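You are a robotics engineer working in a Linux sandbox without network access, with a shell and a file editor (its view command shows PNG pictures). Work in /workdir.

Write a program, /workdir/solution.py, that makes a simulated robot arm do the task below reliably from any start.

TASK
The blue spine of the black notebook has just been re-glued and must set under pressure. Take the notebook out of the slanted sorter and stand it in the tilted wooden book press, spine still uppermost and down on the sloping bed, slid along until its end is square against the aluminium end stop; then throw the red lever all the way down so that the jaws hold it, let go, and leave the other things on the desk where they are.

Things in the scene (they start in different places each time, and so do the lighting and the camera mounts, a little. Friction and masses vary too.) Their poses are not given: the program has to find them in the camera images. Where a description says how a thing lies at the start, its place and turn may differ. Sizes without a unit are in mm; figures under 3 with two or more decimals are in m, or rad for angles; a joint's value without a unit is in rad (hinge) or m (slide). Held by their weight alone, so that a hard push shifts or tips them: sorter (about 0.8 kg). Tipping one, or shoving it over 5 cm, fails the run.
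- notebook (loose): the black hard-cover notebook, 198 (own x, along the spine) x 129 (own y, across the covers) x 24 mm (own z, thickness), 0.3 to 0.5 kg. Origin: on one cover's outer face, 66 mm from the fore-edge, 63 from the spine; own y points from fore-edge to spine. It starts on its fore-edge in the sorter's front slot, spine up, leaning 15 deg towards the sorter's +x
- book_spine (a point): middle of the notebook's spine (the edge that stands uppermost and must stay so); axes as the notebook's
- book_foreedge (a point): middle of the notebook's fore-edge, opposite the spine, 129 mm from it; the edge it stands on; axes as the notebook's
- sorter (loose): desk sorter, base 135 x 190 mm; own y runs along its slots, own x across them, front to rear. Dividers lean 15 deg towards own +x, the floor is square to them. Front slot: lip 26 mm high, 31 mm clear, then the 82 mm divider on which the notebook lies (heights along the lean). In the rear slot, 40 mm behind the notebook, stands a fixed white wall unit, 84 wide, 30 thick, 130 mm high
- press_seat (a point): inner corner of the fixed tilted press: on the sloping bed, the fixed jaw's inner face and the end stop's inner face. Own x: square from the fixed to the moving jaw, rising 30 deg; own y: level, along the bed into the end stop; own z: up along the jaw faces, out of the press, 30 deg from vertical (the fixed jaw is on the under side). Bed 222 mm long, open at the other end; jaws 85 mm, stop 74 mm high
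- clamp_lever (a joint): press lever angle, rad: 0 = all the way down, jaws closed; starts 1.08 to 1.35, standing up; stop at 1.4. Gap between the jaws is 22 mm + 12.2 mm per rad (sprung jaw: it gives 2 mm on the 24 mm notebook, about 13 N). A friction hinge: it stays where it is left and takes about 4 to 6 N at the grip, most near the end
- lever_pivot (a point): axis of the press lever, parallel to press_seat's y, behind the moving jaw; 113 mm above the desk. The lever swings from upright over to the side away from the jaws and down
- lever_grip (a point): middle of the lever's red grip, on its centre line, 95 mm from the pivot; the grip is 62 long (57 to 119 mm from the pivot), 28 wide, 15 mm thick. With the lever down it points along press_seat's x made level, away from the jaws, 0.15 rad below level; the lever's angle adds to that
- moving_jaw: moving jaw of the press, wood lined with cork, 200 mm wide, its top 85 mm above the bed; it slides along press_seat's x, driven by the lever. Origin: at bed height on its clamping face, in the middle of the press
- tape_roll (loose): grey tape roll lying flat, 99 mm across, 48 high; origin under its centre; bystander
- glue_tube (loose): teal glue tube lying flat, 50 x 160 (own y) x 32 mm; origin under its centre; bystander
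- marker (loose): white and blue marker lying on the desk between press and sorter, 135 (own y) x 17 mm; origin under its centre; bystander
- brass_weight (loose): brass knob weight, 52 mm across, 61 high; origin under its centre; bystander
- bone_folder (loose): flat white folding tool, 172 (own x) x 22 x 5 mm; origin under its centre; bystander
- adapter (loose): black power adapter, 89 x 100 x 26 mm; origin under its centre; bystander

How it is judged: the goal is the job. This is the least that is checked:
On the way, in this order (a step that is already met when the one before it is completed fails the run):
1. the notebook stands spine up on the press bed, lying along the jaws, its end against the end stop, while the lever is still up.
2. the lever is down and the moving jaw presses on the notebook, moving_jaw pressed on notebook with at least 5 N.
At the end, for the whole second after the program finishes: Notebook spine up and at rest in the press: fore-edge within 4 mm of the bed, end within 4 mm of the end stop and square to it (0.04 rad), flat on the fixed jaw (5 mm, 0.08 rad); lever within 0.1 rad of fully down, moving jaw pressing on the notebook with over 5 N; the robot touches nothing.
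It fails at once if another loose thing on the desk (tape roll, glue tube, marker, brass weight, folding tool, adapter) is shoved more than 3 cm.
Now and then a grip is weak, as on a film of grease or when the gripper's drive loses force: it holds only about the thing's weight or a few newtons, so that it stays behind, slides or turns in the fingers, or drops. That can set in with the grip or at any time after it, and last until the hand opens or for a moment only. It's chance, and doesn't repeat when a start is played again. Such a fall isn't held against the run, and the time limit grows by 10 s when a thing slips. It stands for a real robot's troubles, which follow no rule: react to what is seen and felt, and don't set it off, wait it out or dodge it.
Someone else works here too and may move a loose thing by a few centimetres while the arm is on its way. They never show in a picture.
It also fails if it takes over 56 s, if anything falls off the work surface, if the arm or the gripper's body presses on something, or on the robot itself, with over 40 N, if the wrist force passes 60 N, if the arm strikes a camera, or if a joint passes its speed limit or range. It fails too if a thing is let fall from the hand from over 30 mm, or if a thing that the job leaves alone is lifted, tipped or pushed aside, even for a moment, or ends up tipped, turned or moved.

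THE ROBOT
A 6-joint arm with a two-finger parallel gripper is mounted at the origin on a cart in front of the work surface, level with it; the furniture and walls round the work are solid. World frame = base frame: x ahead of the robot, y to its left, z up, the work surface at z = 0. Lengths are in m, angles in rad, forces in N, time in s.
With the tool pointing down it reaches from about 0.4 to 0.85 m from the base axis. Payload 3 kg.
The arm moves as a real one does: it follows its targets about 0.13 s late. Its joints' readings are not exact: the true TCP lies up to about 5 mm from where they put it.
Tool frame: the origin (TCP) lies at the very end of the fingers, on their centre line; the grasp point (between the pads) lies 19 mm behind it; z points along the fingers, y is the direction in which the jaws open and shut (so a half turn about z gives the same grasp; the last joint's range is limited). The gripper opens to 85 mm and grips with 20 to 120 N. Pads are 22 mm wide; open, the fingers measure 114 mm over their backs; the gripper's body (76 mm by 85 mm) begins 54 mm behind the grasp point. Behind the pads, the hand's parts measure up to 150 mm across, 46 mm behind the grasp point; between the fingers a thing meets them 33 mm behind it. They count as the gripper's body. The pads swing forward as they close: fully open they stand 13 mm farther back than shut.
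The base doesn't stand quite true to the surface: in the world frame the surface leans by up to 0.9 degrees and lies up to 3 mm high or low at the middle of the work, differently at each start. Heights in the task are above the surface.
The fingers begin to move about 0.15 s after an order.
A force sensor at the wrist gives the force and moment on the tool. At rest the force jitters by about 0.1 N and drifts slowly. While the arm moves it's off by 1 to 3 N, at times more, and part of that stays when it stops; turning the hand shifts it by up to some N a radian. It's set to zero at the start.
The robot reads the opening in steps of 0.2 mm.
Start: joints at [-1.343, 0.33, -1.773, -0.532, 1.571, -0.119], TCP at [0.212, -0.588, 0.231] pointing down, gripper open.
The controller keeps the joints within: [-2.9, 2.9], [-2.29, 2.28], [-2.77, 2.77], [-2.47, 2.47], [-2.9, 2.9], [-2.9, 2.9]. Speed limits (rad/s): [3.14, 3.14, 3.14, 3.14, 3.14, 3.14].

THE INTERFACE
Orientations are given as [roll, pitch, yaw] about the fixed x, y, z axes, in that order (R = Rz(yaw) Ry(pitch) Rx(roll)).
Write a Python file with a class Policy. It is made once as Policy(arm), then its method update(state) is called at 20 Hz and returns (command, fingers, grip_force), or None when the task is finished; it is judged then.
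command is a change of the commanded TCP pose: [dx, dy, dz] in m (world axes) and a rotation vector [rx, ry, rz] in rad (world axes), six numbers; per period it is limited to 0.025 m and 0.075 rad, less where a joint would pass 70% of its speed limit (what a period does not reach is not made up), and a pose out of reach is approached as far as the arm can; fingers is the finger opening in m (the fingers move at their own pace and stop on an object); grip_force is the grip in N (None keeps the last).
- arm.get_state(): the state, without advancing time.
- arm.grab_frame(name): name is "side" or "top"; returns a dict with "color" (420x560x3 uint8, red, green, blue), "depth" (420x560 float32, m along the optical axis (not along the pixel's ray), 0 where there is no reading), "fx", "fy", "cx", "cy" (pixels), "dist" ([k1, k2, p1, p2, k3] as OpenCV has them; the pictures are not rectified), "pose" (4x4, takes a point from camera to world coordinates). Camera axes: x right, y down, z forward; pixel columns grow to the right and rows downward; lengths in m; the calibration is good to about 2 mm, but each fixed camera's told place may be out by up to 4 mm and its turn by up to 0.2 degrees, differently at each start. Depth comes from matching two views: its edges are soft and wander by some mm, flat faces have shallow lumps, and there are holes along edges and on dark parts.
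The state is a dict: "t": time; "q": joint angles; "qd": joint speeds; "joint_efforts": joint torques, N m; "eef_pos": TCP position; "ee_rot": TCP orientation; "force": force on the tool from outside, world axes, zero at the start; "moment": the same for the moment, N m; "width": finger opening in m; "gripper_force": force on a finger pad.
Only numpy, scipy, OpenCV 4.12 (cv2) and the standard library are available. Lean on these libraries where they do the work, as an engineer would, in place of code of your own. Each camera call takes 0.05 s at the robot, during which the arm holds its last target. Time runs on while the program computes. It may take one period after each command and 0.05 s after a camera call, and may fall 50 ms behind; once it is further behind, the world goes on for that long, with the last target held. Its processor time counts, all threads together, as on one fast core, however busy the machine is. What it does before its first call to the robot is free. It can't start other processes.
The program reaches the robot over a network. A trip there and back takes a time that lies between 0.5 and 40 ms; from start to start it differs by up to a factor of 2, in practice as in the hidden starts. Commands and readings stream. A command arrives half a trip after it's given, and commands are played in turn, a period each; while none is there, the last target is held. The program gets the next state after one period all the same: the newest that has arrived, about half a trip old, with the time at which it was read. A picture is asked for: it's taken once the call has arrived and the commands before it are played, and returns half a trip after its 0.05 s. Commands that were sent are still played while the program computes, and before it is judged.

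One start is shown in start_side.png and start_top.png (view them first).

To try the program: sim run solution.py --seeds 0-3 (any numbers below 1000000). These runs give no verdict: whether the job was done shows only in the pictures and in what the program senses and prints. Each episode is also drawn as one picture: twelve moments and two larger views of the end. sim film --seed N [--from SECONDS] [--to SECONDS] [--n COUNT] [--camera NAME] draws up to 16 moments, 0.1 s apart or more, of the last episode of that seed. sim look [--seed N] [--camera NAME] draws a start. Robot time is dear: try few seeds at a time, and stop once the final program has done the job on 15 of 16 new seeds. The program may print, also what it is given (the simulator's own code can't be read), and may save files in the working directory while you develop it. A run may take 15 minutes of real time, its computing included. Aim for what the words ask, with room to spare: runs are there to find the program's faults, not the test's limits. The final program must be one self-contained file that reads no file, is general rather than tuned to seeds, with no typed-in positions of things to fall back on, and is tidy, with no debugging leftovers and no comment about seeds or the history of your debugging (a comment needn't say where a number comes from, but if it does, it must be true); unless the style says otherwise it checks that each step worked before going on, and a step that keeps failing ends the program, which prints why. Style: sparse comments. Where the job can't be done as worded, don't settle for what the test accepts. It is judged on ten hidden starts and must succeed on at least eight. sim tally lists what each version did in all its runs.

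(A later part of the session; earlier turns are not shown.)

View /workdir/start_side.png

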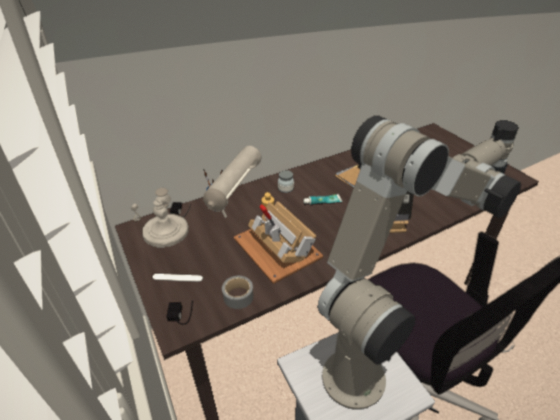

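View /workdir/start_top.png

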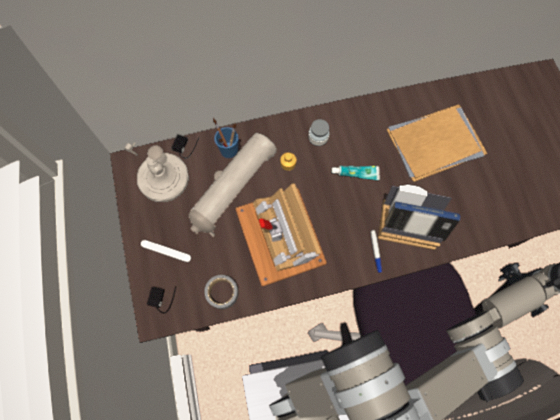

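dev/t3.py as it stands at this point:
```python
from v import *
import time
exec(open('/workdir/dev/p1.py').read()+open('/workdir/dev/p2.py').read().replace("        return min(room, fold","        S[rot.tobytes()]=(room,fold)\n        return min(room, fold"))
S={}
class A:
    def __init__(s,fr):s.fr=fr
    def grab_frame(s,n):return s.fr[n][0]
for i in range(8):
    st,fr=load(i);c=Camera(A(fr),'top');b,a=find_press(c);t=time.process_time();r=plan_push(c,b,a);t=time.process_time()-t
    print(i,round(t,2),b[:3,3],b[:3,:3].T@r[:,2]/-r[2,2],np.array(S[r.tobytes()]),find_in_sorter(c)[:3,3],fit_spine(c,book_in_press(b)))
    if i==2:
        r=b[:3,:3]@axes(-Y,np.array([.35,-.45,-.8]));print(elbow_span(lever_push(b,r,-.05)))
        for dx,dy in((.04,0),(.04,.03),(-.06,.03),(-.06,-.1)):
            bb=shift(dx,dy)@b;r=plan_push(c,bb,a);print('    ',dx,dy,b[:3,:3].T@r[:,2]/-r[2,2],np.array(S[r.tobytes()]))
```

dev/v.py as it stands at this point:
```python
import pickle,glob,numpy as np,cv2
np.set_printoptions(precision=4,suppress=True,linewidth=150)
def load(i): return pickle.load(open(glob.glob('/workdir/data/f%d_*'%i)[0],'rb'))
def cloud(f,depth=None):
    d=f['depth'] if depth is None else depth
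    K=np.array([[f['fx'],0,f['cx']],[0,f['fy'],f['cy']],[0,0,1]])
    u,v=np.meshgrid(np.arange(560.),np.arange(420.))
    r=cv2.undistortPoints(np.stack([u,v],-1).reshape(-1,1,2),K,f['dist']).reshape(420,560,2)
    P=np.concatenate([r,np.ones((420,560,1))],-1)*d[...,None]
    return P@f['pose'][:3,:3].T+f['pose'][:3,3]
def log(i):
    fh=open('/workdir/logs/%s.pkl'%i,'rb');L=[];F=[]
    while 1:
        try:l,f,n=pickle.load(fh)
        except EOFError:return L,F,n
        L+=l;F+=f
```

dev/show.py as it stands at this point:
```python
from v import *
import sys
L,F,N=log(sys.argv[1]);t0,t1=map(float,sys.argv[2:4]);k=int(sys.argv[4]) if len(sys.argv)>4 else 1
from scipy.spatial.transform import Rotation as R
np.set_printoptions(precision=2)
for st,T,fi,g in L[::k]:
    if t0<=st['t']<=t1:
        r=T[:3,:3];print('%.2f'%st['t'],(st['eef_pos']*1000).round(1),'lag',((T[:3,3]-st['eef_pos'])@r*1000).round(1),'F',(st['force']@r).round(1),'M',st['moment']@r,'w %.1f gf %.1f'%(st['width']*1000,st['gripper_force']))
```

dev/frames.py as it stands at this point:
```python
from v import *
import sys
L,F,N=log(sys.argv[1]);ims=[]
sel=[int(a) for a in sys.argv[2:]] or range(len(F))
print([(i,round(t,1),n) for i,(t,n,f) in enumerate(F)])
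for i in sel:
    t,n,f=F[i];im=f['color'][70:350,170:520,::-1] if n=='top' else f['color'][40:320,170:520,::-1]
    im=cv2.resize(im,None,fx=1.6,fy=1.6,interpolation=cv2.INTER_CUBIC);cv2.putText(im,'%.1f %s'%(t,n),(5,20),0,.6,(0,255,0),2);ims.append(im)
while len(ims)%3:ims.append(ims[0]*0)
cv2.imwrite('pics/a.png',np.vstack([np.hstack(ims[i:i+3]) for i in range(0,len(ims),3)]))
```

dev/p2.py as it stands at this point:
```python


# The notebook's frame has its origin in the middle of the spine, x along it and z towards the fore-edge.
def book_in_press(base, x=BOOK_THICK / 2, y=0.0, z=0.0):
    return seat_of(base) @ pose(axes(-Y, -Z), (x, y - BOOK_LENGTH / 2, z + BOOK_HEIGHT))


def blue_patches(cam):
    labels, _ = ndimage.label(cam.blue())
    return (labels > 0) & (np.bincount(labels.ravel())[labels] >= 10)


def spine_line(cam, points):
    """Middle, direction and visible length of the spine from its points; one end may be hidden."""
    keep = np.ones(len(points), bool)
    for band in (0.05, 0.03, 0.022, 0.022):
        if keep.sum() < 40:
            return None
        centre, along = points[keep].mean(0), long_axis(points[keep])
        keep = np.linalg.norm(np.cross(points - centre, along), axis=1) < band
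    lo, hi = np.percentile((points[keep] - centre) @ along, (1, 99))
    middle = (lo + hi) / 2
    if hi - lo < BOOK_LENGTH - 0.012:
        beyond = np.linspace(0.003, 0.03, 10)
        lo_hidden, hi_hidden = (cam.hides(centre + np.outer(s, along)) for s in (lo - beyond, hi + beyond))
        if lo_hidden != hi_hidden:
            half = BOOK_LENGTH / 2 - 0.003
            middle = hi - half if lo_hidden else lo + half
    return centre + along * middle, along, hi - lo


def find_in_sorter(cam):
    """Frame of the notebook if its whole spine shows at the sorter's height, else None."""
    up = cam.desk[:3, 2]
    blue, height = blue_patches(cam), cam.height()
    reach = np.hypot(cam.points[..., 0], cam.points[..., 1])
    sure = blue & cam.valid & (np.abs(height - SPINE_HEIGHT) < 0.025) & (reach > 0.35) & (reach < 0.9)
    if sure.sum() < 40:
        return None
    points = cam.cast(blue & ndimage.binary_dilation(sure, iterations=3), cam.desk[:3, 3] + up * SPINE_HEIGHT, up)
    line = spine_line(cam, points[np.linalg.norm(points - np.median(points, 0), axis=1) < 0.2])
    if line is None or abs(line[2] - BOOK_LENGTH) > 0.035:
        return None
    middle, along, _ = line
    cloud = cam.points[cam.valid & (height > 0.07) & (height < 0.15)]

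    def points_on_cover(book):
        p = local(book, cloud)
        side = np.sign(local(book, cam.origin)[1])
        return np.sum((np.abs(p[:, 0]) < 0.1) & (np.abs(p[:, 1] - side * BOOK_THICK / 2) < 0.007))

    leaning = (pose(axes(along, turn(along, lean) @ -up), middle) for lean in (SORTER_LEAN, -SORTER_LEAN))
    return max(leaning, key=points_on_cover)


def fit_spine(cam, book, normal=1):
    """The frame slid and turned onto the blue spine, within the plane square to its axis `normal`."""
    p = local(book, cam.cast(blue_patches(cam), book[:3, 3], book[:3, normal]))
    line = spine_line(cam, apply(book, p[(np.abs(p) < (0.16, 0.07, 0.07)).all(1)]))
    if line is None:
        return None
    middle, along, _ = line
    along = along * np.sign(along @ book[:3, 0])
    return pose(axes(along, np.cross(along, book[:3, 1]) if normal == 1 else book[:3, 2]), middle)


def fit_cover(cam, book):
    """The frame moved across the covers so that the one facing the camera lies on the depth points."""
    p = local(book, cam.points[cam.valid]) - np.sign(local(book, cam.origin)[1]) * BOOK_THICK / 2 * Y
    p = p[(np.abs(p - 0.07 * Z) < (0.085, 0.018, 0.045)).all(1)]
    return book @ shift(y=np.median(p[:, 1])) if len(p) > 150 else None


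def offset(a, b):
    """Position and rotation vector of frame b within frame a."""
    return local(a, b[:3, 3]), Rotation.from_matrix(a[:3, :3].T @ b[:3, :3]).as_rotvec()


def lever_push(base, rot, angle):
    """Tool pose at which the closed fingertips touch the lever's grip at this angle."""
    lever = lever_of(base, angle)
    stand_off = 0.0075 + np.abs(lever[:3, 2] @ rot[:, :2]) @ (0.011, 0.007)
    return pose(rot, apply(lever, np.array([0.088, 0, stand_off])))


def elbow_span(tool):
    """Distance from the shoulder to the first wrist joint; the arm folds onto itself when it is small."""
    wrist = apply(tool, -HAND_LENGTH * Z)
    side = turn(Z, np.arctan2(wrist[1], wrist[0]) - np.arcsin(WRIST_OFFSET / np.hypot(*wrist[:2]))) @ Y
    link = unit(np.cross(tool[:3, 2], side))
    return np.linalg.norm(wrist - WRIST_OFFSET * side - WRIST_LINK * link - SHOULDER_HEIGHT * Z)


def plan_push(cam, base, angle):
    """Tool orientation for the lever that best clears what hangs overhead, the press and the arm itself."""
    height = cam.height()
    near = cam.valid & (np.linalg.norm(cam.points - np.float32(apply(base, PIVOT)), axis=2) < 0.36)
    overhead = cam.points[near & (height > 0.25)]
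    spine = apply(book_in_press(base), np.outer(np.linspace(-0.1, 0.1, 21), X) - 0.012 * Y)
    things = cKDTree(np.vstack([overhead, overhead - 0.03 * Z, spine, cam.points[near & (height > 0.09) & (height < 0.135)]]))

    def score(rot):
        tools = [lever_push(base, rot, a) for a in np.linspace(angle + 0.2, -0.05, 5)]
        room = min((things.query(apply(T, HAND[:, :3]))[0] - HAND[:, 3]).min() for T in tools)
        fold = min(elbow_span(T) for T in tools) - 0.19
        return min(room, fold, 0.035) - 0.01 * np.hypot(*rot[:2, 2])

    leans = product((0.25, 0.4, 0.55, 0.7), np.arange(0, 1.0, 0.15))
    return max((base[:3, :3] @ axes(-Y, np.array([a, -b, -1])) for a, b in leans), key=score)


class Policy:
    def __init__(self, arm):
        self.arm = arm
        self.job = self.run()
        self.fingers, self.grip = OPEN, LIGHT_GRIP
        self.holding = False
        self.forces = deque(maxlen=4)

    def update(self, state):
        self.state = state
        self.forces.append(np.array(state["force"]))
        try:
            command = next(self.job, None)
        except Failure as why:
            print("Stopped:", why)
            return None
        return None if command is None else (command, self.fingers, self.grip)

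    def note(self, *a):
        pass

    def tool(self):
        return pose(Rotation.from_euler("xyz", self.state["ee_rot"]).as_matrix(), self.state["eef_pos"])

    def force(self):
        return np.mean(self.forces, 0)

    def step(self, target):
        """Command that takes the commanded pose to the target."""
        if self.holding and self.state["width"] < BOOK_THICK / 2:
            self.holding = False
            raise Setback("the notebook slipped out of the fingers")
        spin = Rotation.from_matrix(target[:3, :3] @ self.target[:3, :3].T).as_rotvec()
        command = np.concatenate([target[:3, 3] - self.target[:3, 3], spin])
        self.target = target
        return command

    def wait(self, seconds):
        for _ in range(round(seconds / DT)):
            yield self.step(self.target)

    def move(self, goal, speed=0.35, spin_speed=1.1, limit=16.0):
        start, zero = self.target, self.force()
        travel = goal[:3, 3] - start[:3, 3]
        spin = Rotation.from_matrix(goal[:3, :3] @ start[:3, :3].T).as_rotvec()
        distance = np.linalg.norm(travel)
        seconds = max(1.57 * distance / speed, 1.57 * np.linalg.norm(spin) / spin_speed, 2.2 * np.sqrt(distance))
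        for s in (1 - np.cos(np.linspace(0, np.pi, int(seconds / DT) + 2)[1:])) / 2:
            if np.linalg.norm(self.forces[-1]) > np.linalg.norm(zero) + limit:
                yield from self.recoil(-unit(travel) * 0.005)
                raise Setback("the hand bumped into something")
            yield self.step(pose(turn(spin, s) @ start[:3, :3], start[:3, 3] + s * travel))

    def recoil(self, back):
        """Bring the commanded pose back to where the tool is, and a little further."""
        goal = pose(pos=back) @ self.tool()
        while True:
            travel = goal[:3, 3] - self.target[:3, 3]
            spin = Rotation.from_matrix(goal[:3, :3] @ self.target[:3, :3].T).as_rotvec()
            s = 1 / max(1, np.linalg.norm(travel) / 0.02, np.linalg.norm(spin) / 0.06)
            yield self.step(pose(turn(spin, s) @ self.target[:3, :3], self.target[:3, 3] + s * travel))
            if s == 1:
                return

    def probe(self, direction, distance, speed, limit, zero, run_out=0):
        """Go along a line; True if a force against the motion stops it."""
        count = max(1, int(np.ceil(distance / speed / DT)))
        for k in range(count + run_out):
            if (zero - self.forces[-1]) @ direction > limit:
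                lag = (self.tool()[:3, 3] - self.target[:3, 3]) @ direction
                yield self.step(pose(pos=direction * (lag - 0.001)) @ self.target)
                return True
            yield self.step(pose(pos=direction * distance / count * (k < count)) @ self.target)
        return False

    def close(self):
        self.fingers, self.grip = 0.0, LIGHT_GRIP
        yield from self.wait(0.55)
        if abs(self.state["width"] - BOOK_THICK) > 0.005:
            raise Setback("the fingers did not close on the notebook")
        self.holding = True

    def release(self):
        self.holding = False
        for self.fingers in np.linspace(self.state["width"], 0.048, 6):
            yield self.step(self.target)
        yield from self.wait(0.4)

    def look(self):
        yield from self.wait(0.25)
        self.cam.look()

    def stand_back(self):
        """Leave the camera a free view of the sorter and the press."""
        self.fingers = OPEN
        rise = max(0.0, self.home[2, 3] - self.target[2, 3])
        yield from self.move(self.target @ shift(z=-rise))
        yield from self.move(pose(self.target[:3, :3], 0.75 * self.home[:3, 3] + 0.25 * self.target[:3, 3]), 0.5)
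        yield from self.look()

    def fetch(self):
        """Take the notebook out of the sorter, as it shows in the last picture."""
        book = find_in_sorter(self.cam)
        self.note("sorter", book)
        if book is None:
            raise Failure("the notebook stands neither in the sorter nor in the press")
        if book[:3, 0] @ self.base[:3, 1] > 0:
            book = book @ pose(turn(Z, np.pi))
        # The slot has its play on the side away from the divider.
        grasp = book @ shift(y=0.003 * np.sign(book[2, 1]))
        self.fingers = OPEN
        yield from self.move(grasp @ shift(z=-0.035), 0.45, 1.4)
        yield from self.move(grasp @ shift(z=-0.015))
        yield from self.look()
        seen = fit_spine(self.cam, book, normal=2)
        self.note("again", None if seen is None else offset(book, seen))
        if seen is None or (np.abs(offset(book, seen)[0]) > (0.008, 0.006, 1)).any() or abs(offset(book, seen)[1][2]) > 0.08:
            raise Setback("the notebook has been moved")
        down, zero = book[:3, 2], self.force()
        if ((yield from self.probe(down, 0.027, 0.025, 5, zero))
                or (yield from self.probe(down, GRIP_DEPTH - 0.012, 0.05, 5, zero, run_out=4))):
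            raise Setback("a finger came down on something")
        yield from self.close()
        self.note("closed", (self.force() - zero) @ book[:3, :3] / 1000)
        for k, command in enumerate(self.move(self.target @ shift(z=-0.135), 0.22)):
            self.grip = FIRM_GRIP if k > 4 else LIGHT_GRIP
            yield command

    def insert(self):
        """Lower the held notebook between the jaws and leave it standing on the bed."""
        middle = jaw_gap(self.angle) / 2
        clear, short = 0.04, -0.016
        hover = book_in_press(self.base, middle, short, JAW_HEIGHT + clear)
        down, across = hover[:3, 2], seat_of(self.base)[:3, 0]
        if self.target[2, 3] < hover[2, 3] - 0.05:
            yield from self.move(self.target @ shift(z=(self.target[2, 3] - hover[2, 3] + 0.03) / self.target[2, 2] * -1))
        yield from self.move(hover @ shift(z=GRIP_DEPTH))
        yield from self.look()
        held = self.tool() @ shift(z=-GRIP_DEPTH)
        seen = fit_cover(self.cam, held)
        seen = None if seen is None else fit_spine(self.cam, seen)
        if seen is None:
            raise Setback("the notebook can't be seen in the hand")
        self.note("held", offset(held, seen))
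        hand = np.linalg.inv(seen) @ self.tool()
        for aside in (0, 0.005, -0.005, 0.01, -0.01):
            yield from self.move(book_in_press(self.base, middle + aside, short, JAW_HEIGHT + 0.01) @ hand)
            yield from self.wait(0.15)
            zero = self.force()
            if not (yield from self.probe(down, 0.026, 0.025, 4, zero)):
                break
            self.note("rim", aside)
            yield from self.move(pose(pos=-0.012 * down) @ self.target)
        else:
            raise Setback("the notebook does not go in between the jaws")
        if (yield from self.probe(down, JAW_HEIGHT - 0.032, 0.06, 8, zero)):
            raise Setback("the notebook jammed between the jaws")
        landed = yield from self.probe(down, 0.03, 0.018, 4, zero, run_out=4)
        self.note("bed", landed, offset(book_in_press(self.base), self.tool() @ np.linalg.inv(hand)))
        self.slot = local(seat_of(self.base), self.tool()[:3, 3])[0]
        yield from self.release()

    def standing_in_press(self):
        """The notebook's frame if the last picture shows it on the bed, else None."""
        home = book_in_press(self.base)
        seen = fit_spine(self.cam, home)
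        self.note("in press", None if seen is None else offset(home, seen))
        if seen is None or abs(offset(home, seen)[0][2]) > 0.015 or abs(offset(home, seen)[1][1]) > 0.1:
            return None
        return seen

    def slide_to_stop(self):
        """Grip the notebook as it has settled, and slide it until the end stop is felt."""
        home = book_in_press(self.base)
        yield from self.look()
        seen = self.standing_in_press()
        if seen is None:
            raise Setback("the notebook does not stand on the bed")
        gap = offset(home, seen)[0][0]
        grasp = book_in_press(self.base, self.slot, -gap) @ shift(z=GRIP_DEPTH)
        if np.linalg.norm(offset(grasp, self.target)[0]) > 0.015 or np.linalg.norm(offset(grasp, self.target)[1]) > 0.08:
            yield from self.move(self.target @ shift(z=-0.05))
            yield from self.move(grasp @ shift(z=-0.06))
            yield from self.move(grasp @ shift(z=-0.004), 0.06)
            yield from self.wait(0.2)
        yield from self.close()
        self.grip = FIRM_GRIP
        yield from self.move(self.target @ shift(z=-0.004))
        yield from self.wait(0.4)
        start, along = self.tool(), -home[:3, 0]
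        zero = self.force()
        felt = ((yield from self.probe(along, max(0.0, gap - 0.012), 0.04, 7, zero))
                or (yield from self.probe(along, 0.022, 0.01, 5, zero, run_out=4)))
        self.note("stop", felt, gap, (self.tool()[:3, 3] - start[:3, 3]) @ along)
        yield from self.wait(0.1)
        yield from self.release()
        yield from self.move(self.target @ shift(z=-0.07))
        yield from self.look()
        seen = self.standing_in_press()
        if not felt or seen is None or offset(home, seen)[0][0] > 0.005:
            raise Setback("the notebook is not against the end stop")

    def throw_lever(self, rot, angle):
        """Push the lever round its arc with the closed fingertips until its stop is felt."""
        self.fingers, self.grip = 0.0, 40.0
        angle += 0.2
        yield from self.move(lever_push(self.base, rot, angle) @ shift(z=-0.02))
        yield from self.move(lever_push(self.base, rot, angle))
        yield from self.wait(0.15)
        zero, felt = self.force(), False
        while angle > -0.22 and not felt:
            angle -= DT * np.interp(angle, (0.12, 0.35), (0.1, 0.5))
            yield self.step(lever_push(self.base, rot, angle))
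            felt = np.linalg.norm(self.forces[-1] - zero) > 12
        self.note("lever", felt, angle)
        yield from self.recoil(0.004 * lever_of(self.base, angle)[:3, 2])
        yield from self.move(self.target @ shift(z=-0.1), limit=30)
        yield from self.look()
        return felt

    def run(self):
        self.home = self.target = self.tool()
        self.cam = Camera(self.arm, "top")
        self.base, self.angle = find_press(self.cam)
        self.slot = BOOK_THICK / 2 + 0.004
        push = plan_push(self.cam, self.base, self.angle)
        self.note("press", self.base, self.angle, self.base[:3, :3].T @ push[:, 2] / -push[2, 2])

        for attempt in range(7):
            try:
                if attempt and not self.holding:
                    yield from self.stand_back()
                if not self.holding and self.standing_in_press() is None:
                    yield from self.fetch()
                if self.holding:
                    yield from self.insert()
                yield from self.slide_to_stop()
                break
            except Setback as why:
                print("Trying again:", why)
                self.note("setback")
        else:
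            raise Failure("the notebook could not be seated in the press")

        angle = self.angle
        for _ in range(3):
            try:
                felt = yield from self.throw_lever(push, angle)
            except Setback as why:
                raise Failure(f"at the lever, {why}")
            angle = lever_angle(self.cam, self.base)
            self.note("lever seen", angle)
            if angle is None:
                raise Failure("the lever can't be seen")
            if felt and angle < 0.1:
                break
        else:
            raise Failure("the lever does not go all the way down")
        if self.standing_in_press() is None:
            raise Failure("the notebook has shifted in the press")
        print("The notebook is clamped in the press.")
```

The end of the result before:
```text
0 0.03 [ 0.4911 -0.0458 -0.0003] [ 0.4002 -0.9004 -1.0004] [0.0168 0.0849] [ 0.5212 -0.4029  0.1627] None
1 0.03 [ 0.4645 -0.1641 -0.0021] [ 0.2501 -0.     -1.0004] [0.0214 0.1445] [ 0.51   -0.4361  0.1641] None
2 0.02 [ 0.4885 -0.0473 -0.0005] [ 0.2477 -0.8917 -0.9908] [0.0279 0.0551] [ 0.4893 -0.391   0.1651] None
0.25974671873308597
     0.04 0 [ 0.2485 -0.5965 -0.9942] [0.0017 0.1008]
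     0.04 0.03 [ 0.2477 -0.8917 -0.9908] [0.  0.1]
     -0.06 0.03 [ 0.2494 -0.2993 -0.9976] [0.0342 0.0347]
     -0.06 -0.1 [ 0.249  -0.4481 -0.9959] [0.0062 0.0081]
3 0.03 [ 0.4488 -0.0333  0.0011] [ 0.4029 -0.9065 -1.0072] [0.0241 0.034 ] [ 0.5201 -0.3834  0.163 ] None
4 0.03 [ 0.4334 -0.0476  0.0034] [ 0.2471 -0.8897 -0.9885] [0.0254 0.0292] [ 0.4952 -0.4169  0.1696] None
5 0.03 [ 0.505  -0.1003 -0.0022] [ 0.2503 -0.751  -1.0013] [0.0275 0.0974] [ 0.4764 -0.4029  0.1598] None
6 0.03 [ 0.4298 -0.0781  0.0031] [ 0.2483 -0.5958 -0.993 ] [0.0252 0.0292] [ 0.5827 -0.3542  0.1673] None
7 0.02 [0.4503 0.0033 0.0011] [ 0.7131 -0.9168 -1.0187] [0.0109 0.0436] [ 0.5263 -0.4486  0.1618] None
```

```bash
cd /workdir; sed -i 's/overhead = cam.points\[near & (height > 0.25)\]/overhead = cam.points[near \& (height > 0.275)]/; s/overhead - 0.03 \* Z/overhead - 0.025 * Z/; s/for T in tools) - 0.19/for T in tools) - 0.18/; s/np.arange(0, 1.0, 0.15))/np.arange(0.15, 1.25, 0.15))/' dev/p2.py; python3 dev/t3.py;  cat dev/p1.py dev/p2.py dev/wrap.py > dev/run.py; time sim run dev/run.py --seeds 0,2,3,4
```

```text
0 0.03 [ 0.4911 -0.0458 -0.0003] [ 0.2496 -1.1979 -0.9983] [0.0217 0.1114] [ 0.5212 -0.4029  0.1627] None
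1 0.03 [ 0.4645 -0.1641 -0.0021] [ 0.2506 -0.1504 -1.0025] [0.0201 0.1174] [ 0.51   -0.4361  0.1641] None
2 0.03 [ 0.4885 -0.0473 -0.0005] [ 0.2469 -1.1849 -0.9874] [0.0298 0.0778] [ 0.4893 -0.391   0.1651] None
0.25974671873308597
     0.04 0 [ 0.2485 -0.5965 -0.9942] [0.0017 0.1108]
     0.04 0.03 [ 0.2469 -1.1849 -0.9874] [0.0043 0.1216]
     -0.06 0.03 [ 0.2494 -0.2993 -0.9976] [0.0358 0.0447]
     -0.06 -0.1 [ 0.249  -0.4481 -0.9959] [0.0062 0.0181]
3 0.03 [ 0.4488 -0.0333  0.0011] [ 0.2515 -1.207  -1.0059] [0.0307 0.0627] [ 0.5201 -0.3834  0.163 ] None
4 0.03 [ 0.4334 -0.0476  0.0034] [ 0.2471 -0.8897 -0.9885] [0.0254 0.0392] [ 0.4952 -0.4169  0.1696] None
5 0.03 [ 0.505  -0.1003 -0.0022] [ 0.2503 -0.751  -1.0013] [0.0275 0.1074] [ 0.4764 -0.4029  0.1598] None
6 0.03 [ 0.4298 -0.0781  0.0031] [ 0.2483 -0.5958 -0.993 ] [0.0252 0.0392] [ 0.5827 -0.3542  0.1673] None
7 0.02 [0.4503 0.0033 0.0011] [ 0.5605 -1.2229 -1.0191] [0.0187 0.072 ] [ 0.5263 -0.4486  0.1618] None
seed 0: ran (27.66 s, 0.28 s of it while the program computed)
  peaks (forces smoothed over 0.04 s; joint_speed as a share of its limit): {'wrist_N': 20.37, 'joint_speed': 0.7}
  printed:
    0.00 press T[[491.1 -45.8  -0.3] [ 0.2 -0.5 76. ]] 1.3300 [  249.6 -1197.9  -998.3]
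    0.00 in press None
    0.00 sorter T[[ 521.2 -402.9  162.7] [ 164.7    0.4 -122.9]]
    log 192513
    3.49 again [ 1.5 -2.8 -0. ] [-0.  0. 40.]
    5.87 closed [-0.1 -0.1 -3.3]
    8.97 held [10.5  1.9 -3.9] [ 0.  -7.7 -0. ]
    12.80 bed True [16.7 -7.1  0.8] [-0.4  3.5 -0.1]
    13.75 in press [13.1  0.  -3.7] [  0.  -12.1   0. ]
    16.73 stop True 0.0131 0.0162
    18.38 in press [-1.5  0.  -2. ] [ -0.  -13.4   0. ]
    25.22 lever True -0.0505
    26.27 lever seen 0.0600
    26.27 in press [-1.7  0.  -3.3] [-0. -1. -0.]
    The notebook is clamped in the press.
seed 2: ran (41.21 s, 0.26 s of it while the program computed)
  peaks (forces smoothed over 0.04 s; joint_speed as a share of its limit): {'wrist_N': 17.52, 'joint_speed': 0.7}
  printed:
    0.00 press T[[448.8 -33.3   1.1] [-0.1 -0.7 84.1]] 1.3800 [  251.5 -1207.  -1005.9]
    0.00 in press None
    0.00 sorter T[[ 520.1 -383.4  163. ] [ 164.5    0.6 -147. ]]
    log 175222
    2.98 again [ 1.4 -2.5  0. ] [ 0.   0.  46.4]
    5.35 closed [-0.1 -9.9 -9.4]
    7.80 held [ 5.  -0.6 -0.7] [  0.  -10.9   0. ]
    11.68 bed True [16.5 -7.5  2.9] [-0.6  2.9 -0.4]
    12.62 in press [14.9  0.  -1.2] [-0.   3.7  0. ]
    15.40 stop True 0.0149 0.0155
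    17.05 in press [-0.8  0.  -2.1] [-0. -2.  0.]
    25.68 lever False -0.2205
    26.77 lever seen 0.2500
    32.30 lever False -0.2216
    33.40 lever seen 0.1500
    38.73 lever False -0.2216
    39.83 lever seen 0.2200
    Stopped: the lever does not go all the way down
seed 3: ran (25.73 s, 0.26 s of it while the program computed)
  peaks (forces smoothed over 0.04 s; joint_speed as a share of its limit): {'wrist_N': 20.86, 'joint_speed': 0.42}
  printed:
    0.00 press T[[ 464.5 -164.1   -2.1] [-0.8 -0.1 92.5]] 1.2200 [  250.6  -150.4 -1002.5]
    0.00 in press None
    0.00 sorter T[[ 510.  -436.1  164.1] [ 165.4    0.7 -146.5]]
    log 173650
    2.98 again [ 0.2 -2.3 -0. ] [ 0.   0.  42.8]
    5.35 closed [  0.   -5.9 -12.9]
    7.65 held [7.4 4.3 2.5] [ 0.  56.6 -0. ]
    11.63 bed True [16.  -5.9  4.3] [-1.6  2.8  0.1]
    12.58 in press [11.2 -0.   1.4] [-0.  -1.1  0. ]
    15.17 stop True 0.0112 0.0115
    16.82 in press [ 0.  -0.   1.6] [-0.   4.8  0. ]
    23.35 lever True -0.0926
    24.35 lever seen 0.0200
    24.35 in press [-0.3  0.   0.8] [-0.  19.9  0. ]
    The notebook is clamped in the press.
seed 4: ran (25.34 s, 0.25 s of it while the program computed)
  peaks (forces smoothed over 0.04 s; joint_speed as a share of its limit): {'wrist_N': 27.75, 'joint_speed': 0.7}
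  printed:
    0.00 press T[[433.4 -47.6   3.4] [ 0.7  0.2 80.9]] 1.1100 [ 247.1 -889.7 -988.5]
    0.00 in press None
    0.00 sorter T[[ 495.2 -416.9  169.6] [ 164.8   -0.7 -151.1]]
    log 208312
    2.92 again [ 1.4 -0.7  0. ] [-0.   0.  21.2]
    5.29 closed [-0.2 -0.4 -0.9]
    7.84 held [5.6 3.5 0. ] [ 0.  -1.8 -0. ]
    11.97 bed True [16.8 -5.8  6.9] [-0.6  3.7 -0.4]
    12.93 in press [14.7  0.   1. ] [-0.  -3.1 -0. ]
    15.76 stop True 0.0147 0.0158
    17.41 in press [-0.1  0.   2.2] [-0.  -2.3 -0. ]
    22.89 lever True 0.0205
    23.94 lever seen -0.0100
    23.94 in press [-0.5  0.   1.5] [-0.   2.7 -0. ]
    The notebook is clamped in the press.
seed 0 drawn, picture: /workdir/pics/film_13_0.png
seed 2 drawn, picture: /workdir/pics/film_13_2.png
seed 3 drawn, picture: /workdir/pics/film_13_3.png
seed 4 drawn, picture: /workdir/pics/film_13_4.png
4 run

real	0m52.307s
user	0m0.029s
sys	0m0.000s
```

```bash
cd /workdir; cat > dev/qd.py <<'E'
from v import *
import sys
for i in sys.argv[1:]:
    L,F,N=log(i);print(i,[(round(l[0]['t'],2),int(abs(l[0]['qd']).argmax())) for l in L if abs(l[0]['qd']).max()>2.0])
    q=np.array([l[0]['q'] for l in L]);print(q.min(0),q.max(0))
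E
python3 dev/qd.py 192513 175222 208312; python3 dev/show.py 175222 17 26.8 4;  python3 dev/show.py 175222 2.5 6.4 2; python3 dev/frames.py 175222;  sim film --seed 2 --from 19.5 --to 26 --n 12 --camera top
```

View /workdir/pics/a.png

```text
192513 [(19.02, 3), (19.07, 3), (19.12, 3), (19.17, 3), (19.22, 3), (19.27, 3), (19.32, 3), (19.37, 3), (19.42, 3), (19.47, 3)]
[-1.343   0.2814 -2.4003 -2.4687  1.5282 -1.7513] [-0.0623  1.1627 -1.0913  0.1885  2.0881  0.3164]
175222 [(17.68, 3), (17.73, 3), (17.77, 3), (17.82, 3), (17.88, 3), (17.93, 3), (17.98, 3), (18.02, 3), (18.07, 3), (18.12, 3), (18.18, 3), (18.23, 3)]
[-1.3429  0.1964 -2.5222 -2.4687  1.5708 -1.3642] [-0.0511  1.1091 -1.1849  0.117   2.0839  0.22  ]
208312 [(17.99, 3), (18.04, 3), (18.09, 3), (18.14, 3), (18.19, 3), (18.24, 3), (18.29, 3), (18.34, 3), (18.39, 3), (18.44, 3)]
[-1.3432  0.1601 -2.6537 -2.4686  1.5708 -1.3436] [-0.1303  1.0274 -1.1579  0.1387  2.055   0.1777]
17.23 [ 535.9 -112.3  192.8] lag [-0.3 -3.1  0.7] F [-0.2 -0.9  0.4] M [-0.36 -0.01 -0.01] w 47.9 gf 0.0
17.43 [ 536.3 -112.6  195.5] lag [ -2.6 -16.1   6.5] F [-0.2 -0.4  0.4] M [-0.38 -0.02 -0.04] w 30.9 gf 0.0
17.62 [ 537.1 -102.5  197.7] lag [ -5.1 -28.6   7. ] F [ 0.4 -0.4 -1.1] M [-0.34 -0.1  -0.06] w 1.1 gf 0.0
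17.82 [539.7 -84.7 205.4] lag [ -9.8 -34.9   6.5] F [ 0.2 -1.2 -0.1] M [-0.28 -0.22 -0.07] w 0.0 gf 0.0
18.02 [541.9 -66.2 209.3] lag [-11.2 -39.1   1.4] F [ 0.1 -0.1 -1.4] M [-0.26 -0.3  -0.09] w 0.0 gf 0.0
18.23 [543.2 -49.3 212.7] lag [-10.6 -36.5  -2.2] F [ 0.4 -0.6 -0. ] M [-0.22 -0.38 -0.08] w 0.0 gf 0.0
18.43 [542.5 -35.2 215.2] lag [ -8.4 -25.8  -1. ] F [-0.1 -1.4 -1.2] M [-0.19 -0.46 -0.05] w 0.0 gf 0.0
18.62 [541.6 -29.1 212.7] lag [ -4.4 -20.7  12.7] F [-0.1 -0.7 -1.2] M [-0.2  -0.47 -0.04] w 0.0 gf 0.0
18.82 [551.7 -25.2 203.5] lag [ -2.9 -18.3   2.6] F [-0.2 -1.2  0.2] M [-0.21 -0.45 -0.04] w 0.0 gf 0.0
19.02 [555.1 -23.1 200. ] lag [ -3.  -23.1  -1.5] F [-0.4 -0.5 -0.8] M [-0.22 -0.45 -0.04] w 0.0 gf 0.0
19.23 [555.9 -16.5 200. ] lag [ -3.8 -24.9  -1. ] F [ 0.2 -0.7 -0.9] M [-0.21 -0.46 -0.04] w 0.0 gf 0.0
19.43 [556.8  -7.9 199.6] lag [ -4.4 -24.7  -0.5] F [-0.6 -0.6 -0.4] M [-0.2  -0.45 -0.04] w 0.0 gf 0.0
19.62 [557.6   0.6 198.3] lag [ -5.  -24.4   0.1] F [-0.4 -0.3 -0.5] M [-0.21 -0.46 -0.04] w 0.0 gf 0.0
19.82 [558.7   9.1 196. ] lag [ -5.6 -24.1   0.4] F [-0.1 -0.8 -0.8] M [-0.2  -0.46 -0.04] w 0.0 gf 0.0
20.02 [560.6  16.6 193.5] lag [ -7.5 -24.2   0.4] F [-0.9  2.3 -4.7] M [-0.74 -0.76 -0.15] w -0.0 gf 1.7
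20.23 [563.   24.6 190.8] lag [ -9.9 -23.3   0.5] F [-1.3  2.3 -3.7] M [-0.83 -0.76 -0.16] w -0.0 gf 1.7
20.43 [565.5  32.3 187.5] lag [-12.6 -22.1   0.6] F [-0.8  2.4 -4.6] M [-0.79 -0.71 -0.17] w -0.0 gf 1.7
20.62 [568.2  39.5 183.4] lag [-15.5 -20.8   0.5] F [-1.   1.8 -4.6] M [-0.68 -0.67 -0.14] w -0.0 gf 1.7
20.82 [571.   46.1 178.6] lag [-18.4 -19.4   0.3] F [-0.5  1.3 -5.5] M [-0.57 -0.64 -0.12] w -0.0 gf 1.6
21.02 [573.8  52.  173.1] lag [-21.4 -18.1  -0.1] F [ 0.2  0.1 -5.1] M [-0.47 -0.6  -0.1 ] w -0.0 gf 1.6
21.23 [576.8  57.2 166.9] lag [-24.5 -16.5  -0.6] F [-0.2  0.  -5.7] M [-0.36 -0.53 -0.08] w -0.0 gf 1.5
21.43 [579.8  61.5 160.3] lag [-26.6 -15.1  -2.1] F [ 0.7 -0.3 -4.7] M [-0.27 -0.46 -0.06] w -0.0 gf 1.5
21.62 [582.4  64.6 154.2] lag [-27.7 -13.9  -4.2] F [ 2.  -0.6 -2.6] M [-0.26 -0.04 -0.03] w -0.0 gf 1.1
21.82 [584.3  66.6 149.4] lag [-28.1 -13.   -6. ] F [ 2.6 -0.2 -2.2] M [-0.22 -0.05 -0.03] w -0.0 gf 1.1
22.02 [585.6  67.8 145.9] lag [-28.4 -12.5  -7.4] F [ 2.7 -0.5 -2.7] M [-0.18 -0.06 -0.02] w -0.0 gf 1.1
22.23 [586.5  68.5 143.4] lag [-28.5 -12.2  -8.3] F [ 2.5 -1.  -2.3] M [-0.15 -0.05 -0.02] w 0.0 gf 1.1
22.43 [587.2  68.9 141.7] lag [-28.9 -12.1  -8.8] F [ 2.3 -0.9 -2.6] M [-0.13 -0.06 -0.02] w 0.0 gf 1.1
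22.62 [587.8  69.2 140.3] lag [-29.4 -12.   -9.1] F [ 2.5 -0.9 -2.5] M [-0.12 -0.06 -0.01] w 0.0 gf 1.1
22.82 [588.3  69.5 138.8] lag [-29.9 -11.8  -9.3] F [ 2.5 -1.3 -2.2] M [-0.11 -0.06 -0.01] w 0.0 gf 1.1
23.02 [588.8  69.7 137.4] lag [-30.4 -11.7  -9.5] F [ 2.5 -1.4 -2.8] M [-0.1  -0.06 -0.  ] w 0.0 gf 1.1
23.23 [589.3  69.9 136. ] lag [-30.9 -11.5  -9.7] F [ 2.8 -1.5 -2.6] M [-0.08 -0.06 -0.01] w -0.0 gf 1.1
23.43 [589.8  70.1 134.6] lag [-31.5 -11.4  -9.9] F [ 2.5 -1.5 -2.7] M [-0.07 -0.05 -0.  ] w -0.0 gf 1.1
23.62 [590.3  70.2 133.1] lag [-31.9 -11.2 -10.1] F [ 2.6 -1.7 -2.6] M [-0.06 -0.05 -0.01] w -0.0 gf 1.2
23.82 [590.9  70.3 131.7] lag [-32.5 -11.  -10.3] F [ 2.6 -1.6 -2.8] M [-0.05 -0.04 -0.01] w -0.0 gf 1.2
24.02 [591.4  70.4 130.2] lag [-33.  -10.9 -10.5] F [ 2.4 -1.7 -2.9] M [-0.03 -0.04 -0.  ] w -0.0 gf 1.2
24.23 [591.8  70.4 128.7] lag [-33.5 -10.8 -10.7] F [ 3.  -1.8 -2.8] M [-0.02 -0.03 -0.  ] w -0.0 gf 1.2
24.43 [592.3  70.4 127.3] lag [-34.  -10.6 -10.9] F [ 2.8 -2.  -2.9] M [-0.   -0.03 -0.01] w -0.0 gf 1.3
24.62 [592.9  70.4 125.8] lag [-34.6 -10.4 -11.1] F [ 3.1 -2.2 -2.6] M [ 0.01 -0.02  0.  ] w -0.0 gf 1.3
24.82 [593.3  70.4 124.3] lag [-35.  -10.3 -11.4] F [ 2.8 -2.2 -2.7] M [ 0.01 -0.02  0.  ] w -0.0 gf 1.3
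25.02 [593.8  70.3 122.8] lag [-35.5 -10.1 -11.6] F [ 2.6 -2.2 -2.5] M [ 0.02 -0.01  0.01] w -0.0 gf 1.3
25.23 [594.3  70.3 121.3] lag [-35.9  -9.8 -11.8] F [ 2.6 -2.3 -2.6] M [ 0.03 -0.01  0.  ] w -0.0 gf 1.3
25.43 [594.8  70.2 119.8] lag [-36.4  -9.5 -12.1] F [ 2.8 -2.1 -2.6] M [ 0.03 -0.02  0.  ] w -0.0 gf 1.3
25.62 [595.2  70.2 118.2] lag [-36.8  -9.2 -12.3] F [ 2.7 -2.3 -2.7] M [ 0.03 -0.01  0.01] w -0.0 gf 1.4
25.82 [599.3  69.3 125.7] lag [-6.  -0.6 -0.4] F [-1.6 -1.9 -4.5] M [-0.13 -0.47 -0.  ] w 0.0 gf 0.0
26.02 [617.8  60.7 138.9] lag [-30.1  -3.4 -28.7] F [ 1.4 -1.  -0.2] M [-0.22 -0.27 -0.02] w 0.0 gf 0.0
26.23 [603.8  55.4 160.7] lag [-34.4  -3.5 -46. ] F [-1.  -1.1 -0.3] M [-0.22 -0.38 -0.03] w 0.0 gf 0.0
26.43 [577.3  48.5 191.5] lag [-35.4  -3.7 -31.9] F [-0.1 -1.1 -0.8] M [-0.22 -0.38 -0.03] w 0.0 gf 0.0
26.62 [560.2  44.4 210.2] lag [-35.2  -3.8  -7.4] F [ 0.4 -1.3 -1.7] M [-0.2  -0.36 -0.03] w 0.0 gf 0.0
2.52 [ 521.9 -389.5  199.2] lag [ 1.4  0.7 13.8] F [ 0.1 -1.4  0. ] M [-0.17 -0.01  0.  ] w 55.0 gf 0.0
2.62 [ 522.6 -388.6  196.3] lag [ 0.4  0.3 17.7] F [-0.  -1.4 -0.9] M [-0.18 -0.01  0.  ] w 55.0 gf 0.0
2.73 [ 522.3 -387.3  189. ] lag [ 0.  -0.4 11.3] F [ 0.9 -1.3  0.7] M [-0.2  -0.01 -0.  ] w 55.0 gf 0.0
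2.83 [ 521.2 -385.5  182.3] lag [ 0.  -0.2  4.3] F [-0.3 -1.3  1.1] M [-0.19 -0.01 -0.  ] w 55.0 gf 0.0
2.92 [ 520.8 -384.9  180. ] lag [ 0.  -0.1  1.8] F [ 0.2 -1.6  0.5] M [-0.2  -0.01  0.  ] w 55.0 gf 0.0
3.10 [ 520.7 -384.6  179.2] lag [-0.  -0.1  3.5] F [ 0.1 -1.3  0.4] M [-0.19 -0.01  0.01] w 55.0 gf 0.0
3.20 [ 520.6 -384.5  178.5] lag [ 0.  -0.1  5.2] F [ 0.  -1.3 -0.1] M [-0.19 -0.01 -0.  ] w 55.0 gf 0.0
3.30 [ 520.3 -384.   176.4] lag [ 0.  -0.   5.5] F [ 0.2 -0.9 -0. ] M [-0.2  -0.01  0.  ] w 55.0 gf 0.0
3.40 [ 519.9 -383.4  174.1] lag [ 0.1 -0.   5.5] F [ 0.1 -1.2  0.1] M [-0.19 -0.01 -0.  ] w 55.0 gf 0.0
3.50 [ 519.6 -382.9  171.7] lag [ 0.1 -0.   5.5] F [ 0.2 -1.3 -0.1] M [-0.19 -0.01  0.01] w 55.0 gf 0.0
3.60 [ 519.2 -382.3  169.3] lag [ 0.1 -0.   5.5] F [ 0.1 -1.4 -0.2] M [-0.19 -0.01  0.  ] w 55.0 gf 0.0
3.70 [ 518.9 -381.8  167. ] lag [ 0.1 -0.   5.5] F [-0.  -1.2 -0.1] M [-0.19 -0.01  0.  ] w 55.0 gf 0.0
3.80 [ 518.5 -381.2  164.6] lag [ 0.1 -0.   5.5] F [ 0.4 -1.5 -0.3] M [-0.2  -0.01  0.01] w 55.0 gf 0.0
3.90 [ 518.2 -380.7  162.2] lag [ 0.1 -0.   5.5] F [ 0.1 -1.5 -0. ] M [-0.19 -0.01  0.  ] w 55.0 gf 0.0
4.00 [ 517.8 -380.1  159.9] lag [ 0.1 -0.   5.5] F [ 0.6 -1.5  0.1] M [-0.19 -0.01  0.  ] w 55.0 gf 0.0
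4.10 [ 517.5 -379.5  157.5] lag [ 0.2 -0.   5.5] F [ 0.1 -1.   0.1] M [-0.19 -0.01  0.  ] w 55.0 gf 0.0
4.20 [ 517.2 -379.   155.1] lag [ 0.1 -0.   7.7] F [ 0.  -1.4 -0. ] M [-0.2  -0.01 -0.  ] w 55.0 gf 0.0
4.30 [ 516.7 -378.3  152.2] lag [ 0.2 -0.1  9.4] F [ 0.4 -1.  -0. ] M [-0.19 -0.01  0.  ] w 55.0 gf 0.0
4.40 [ 516.1 -377.4  148.2] lag [ 0.2 -0.1  9.8] F [ 0.  -1.4  0.3] M [-0.19 -0.02 -0.01] w 55.0 gf 0.0
4.50 [ 515.5 -376.3  143.7] lag [ 0.2 -0.1  9.8] F [ 0.2 -2.2 -0.2] M [-0.2  -0.01  0.  ] w 55.0 gf 0.0
4.60 [ 514.8 -375.3  139.2] lag [ 0.2 -0.1  7.5] F [ 0.3 -1.3 -0.1] M [-0.19 -0.02  0.01] w 55.0 gf 0.0
4.70 [ 514.1 -374.3  134.9] lag [ 0.3 -0.   3. ] F [-0.1 -1.3 -0. ] M [-0.19 -0.01  0.  ] w 55.0 gf 0.0
4.80 [ 513.9 -373.8  132.9] lag [ 0.3 -0.   1. ] F [ 0.3 -1.3  0.3] M [-0.19 -0.01 -0.  ] w 55.0 gf 0.0
4.90 [ 513.9 -373.7  132.6] lag [ 0.3 -0.1  0.7] F [ 0.2 -1.3  0.3] M [-0.2  -0.01  0.  ] w 55.0 gf 0.0
5.00 [ 513.9 -373.7  132.6] lag [ 0.3 -0.1  0.7] F [ 0.4 -1.3  0.3] M [-0.19 -0.01 -0.  ] w 52.5 gf 0.0
5.10 [ 513.9 -373.8  132.6] lag [ 0.3 -0.1  0.7] F [ 0.3 -1.1  0.2] M [-0.19 -0.01 -0.  ] w 38.0 gf 0.0
5.20 [ 513.9 -373.7  132.6] lag [ 0.2 -0.1  0.7] F [ -1.6 -25.  -18.5] M [ 4.42 -0.41  0.09] w 23.5 gf 24.2
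5.30 [ 514.  -373.9  132.7] lag [ 0.2 -0.3  0.9] F [ 0.7 -6.8 -5.6] M [1.03 0.05 0.07] w 23.5 gf 23.2
5.40 [ 514.  -373.9  132.7] lag [ 0.2 -0.2 -2.4] F [ 0.5 -6.7 -5.8] M [1.02 0.02 0.06] w 23.5 gf 23.2
5.50 [ 514.  -373.8  132.7] lag [  0.2  -0.2 -12.1] F [ 0.4 -6.6 -5.6] M [1.02 0.02 0.07] w 23.5 gf 23.2
5.60 [ 513.8 -373.7  132.9] lag [  0.3   0.1 -26.9] F [0.2 0.4 4.7] M [-0.65 -0.02 -0.03] w 23.5 gf 21.8
5.70 [ 514.  -373.8  137.8] lag [  0.2   1.2 -41. ] F [ 0.3 -0.   6.4] M [-0.46 -0.03 -0.  ] w 22.5 gf 78.4
5.80 [ 517.1 -376.9  151.7] lag [ -0.9   0.8 -47.3] F [0.4 0.3 5.4] M [-0.5  -0.01  0.  ] w 22.5 gf 78.4
5.90 [ 520.7 -380.4  169.3] lag [ -2.2   0.7 -49.9] F [0.1 0.8 4.8] M [-0.49 -0.01  0.  ] w 22.5 gf 78.4
6.00 [ 524.7 -384.2  188.8] lag [ -3.6   0.8 -48.5] F [-0.1  0.3  5.1] M [-0.5  -0.01  0.  ] w 22.5 gf 78.4
6.10 [ 528.6 -388.1  208.4] lag [ -5.    0.8 -43. ] F [-0.  -0.3  4.9] M [-0.5  -0.01  0.  ] w 22.5 gf 78.4
6.20 [ 531.7 -391.9  226.1] lag [ -5.7   0.8 -34.2] F [0.8 0.  5. ] M [-0.5  -0.01  0.  ] w 22.5 gf 78.4
6.30 [ 533.9 -395.4  241.2] lag [ -5.8   0.9 -22. ] F [0.7 0.6 4.3] M [-0.49 -0.01 -0.  ] w 22.5 gf 78.4
6.40 [ 535.2 -397.7  251.6] lag [-3.  -2.2 -9.8] F [ 0.3 -0.2  4.3] M [-0.45  0.11 -0.  ] w 22.5 gf 78.4
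[(0, 0.0, 'top'), (1, 3.0, 'top'), (2, 7.8, 'top'), (3, 12.6, 'top'), (4, 17.1, 'top'), (5, 26.8, 'top'), (6, 33.4, 'top'), (7, 39.8, 'top')]
picture: /workdir/pics/part_0_2.png
```

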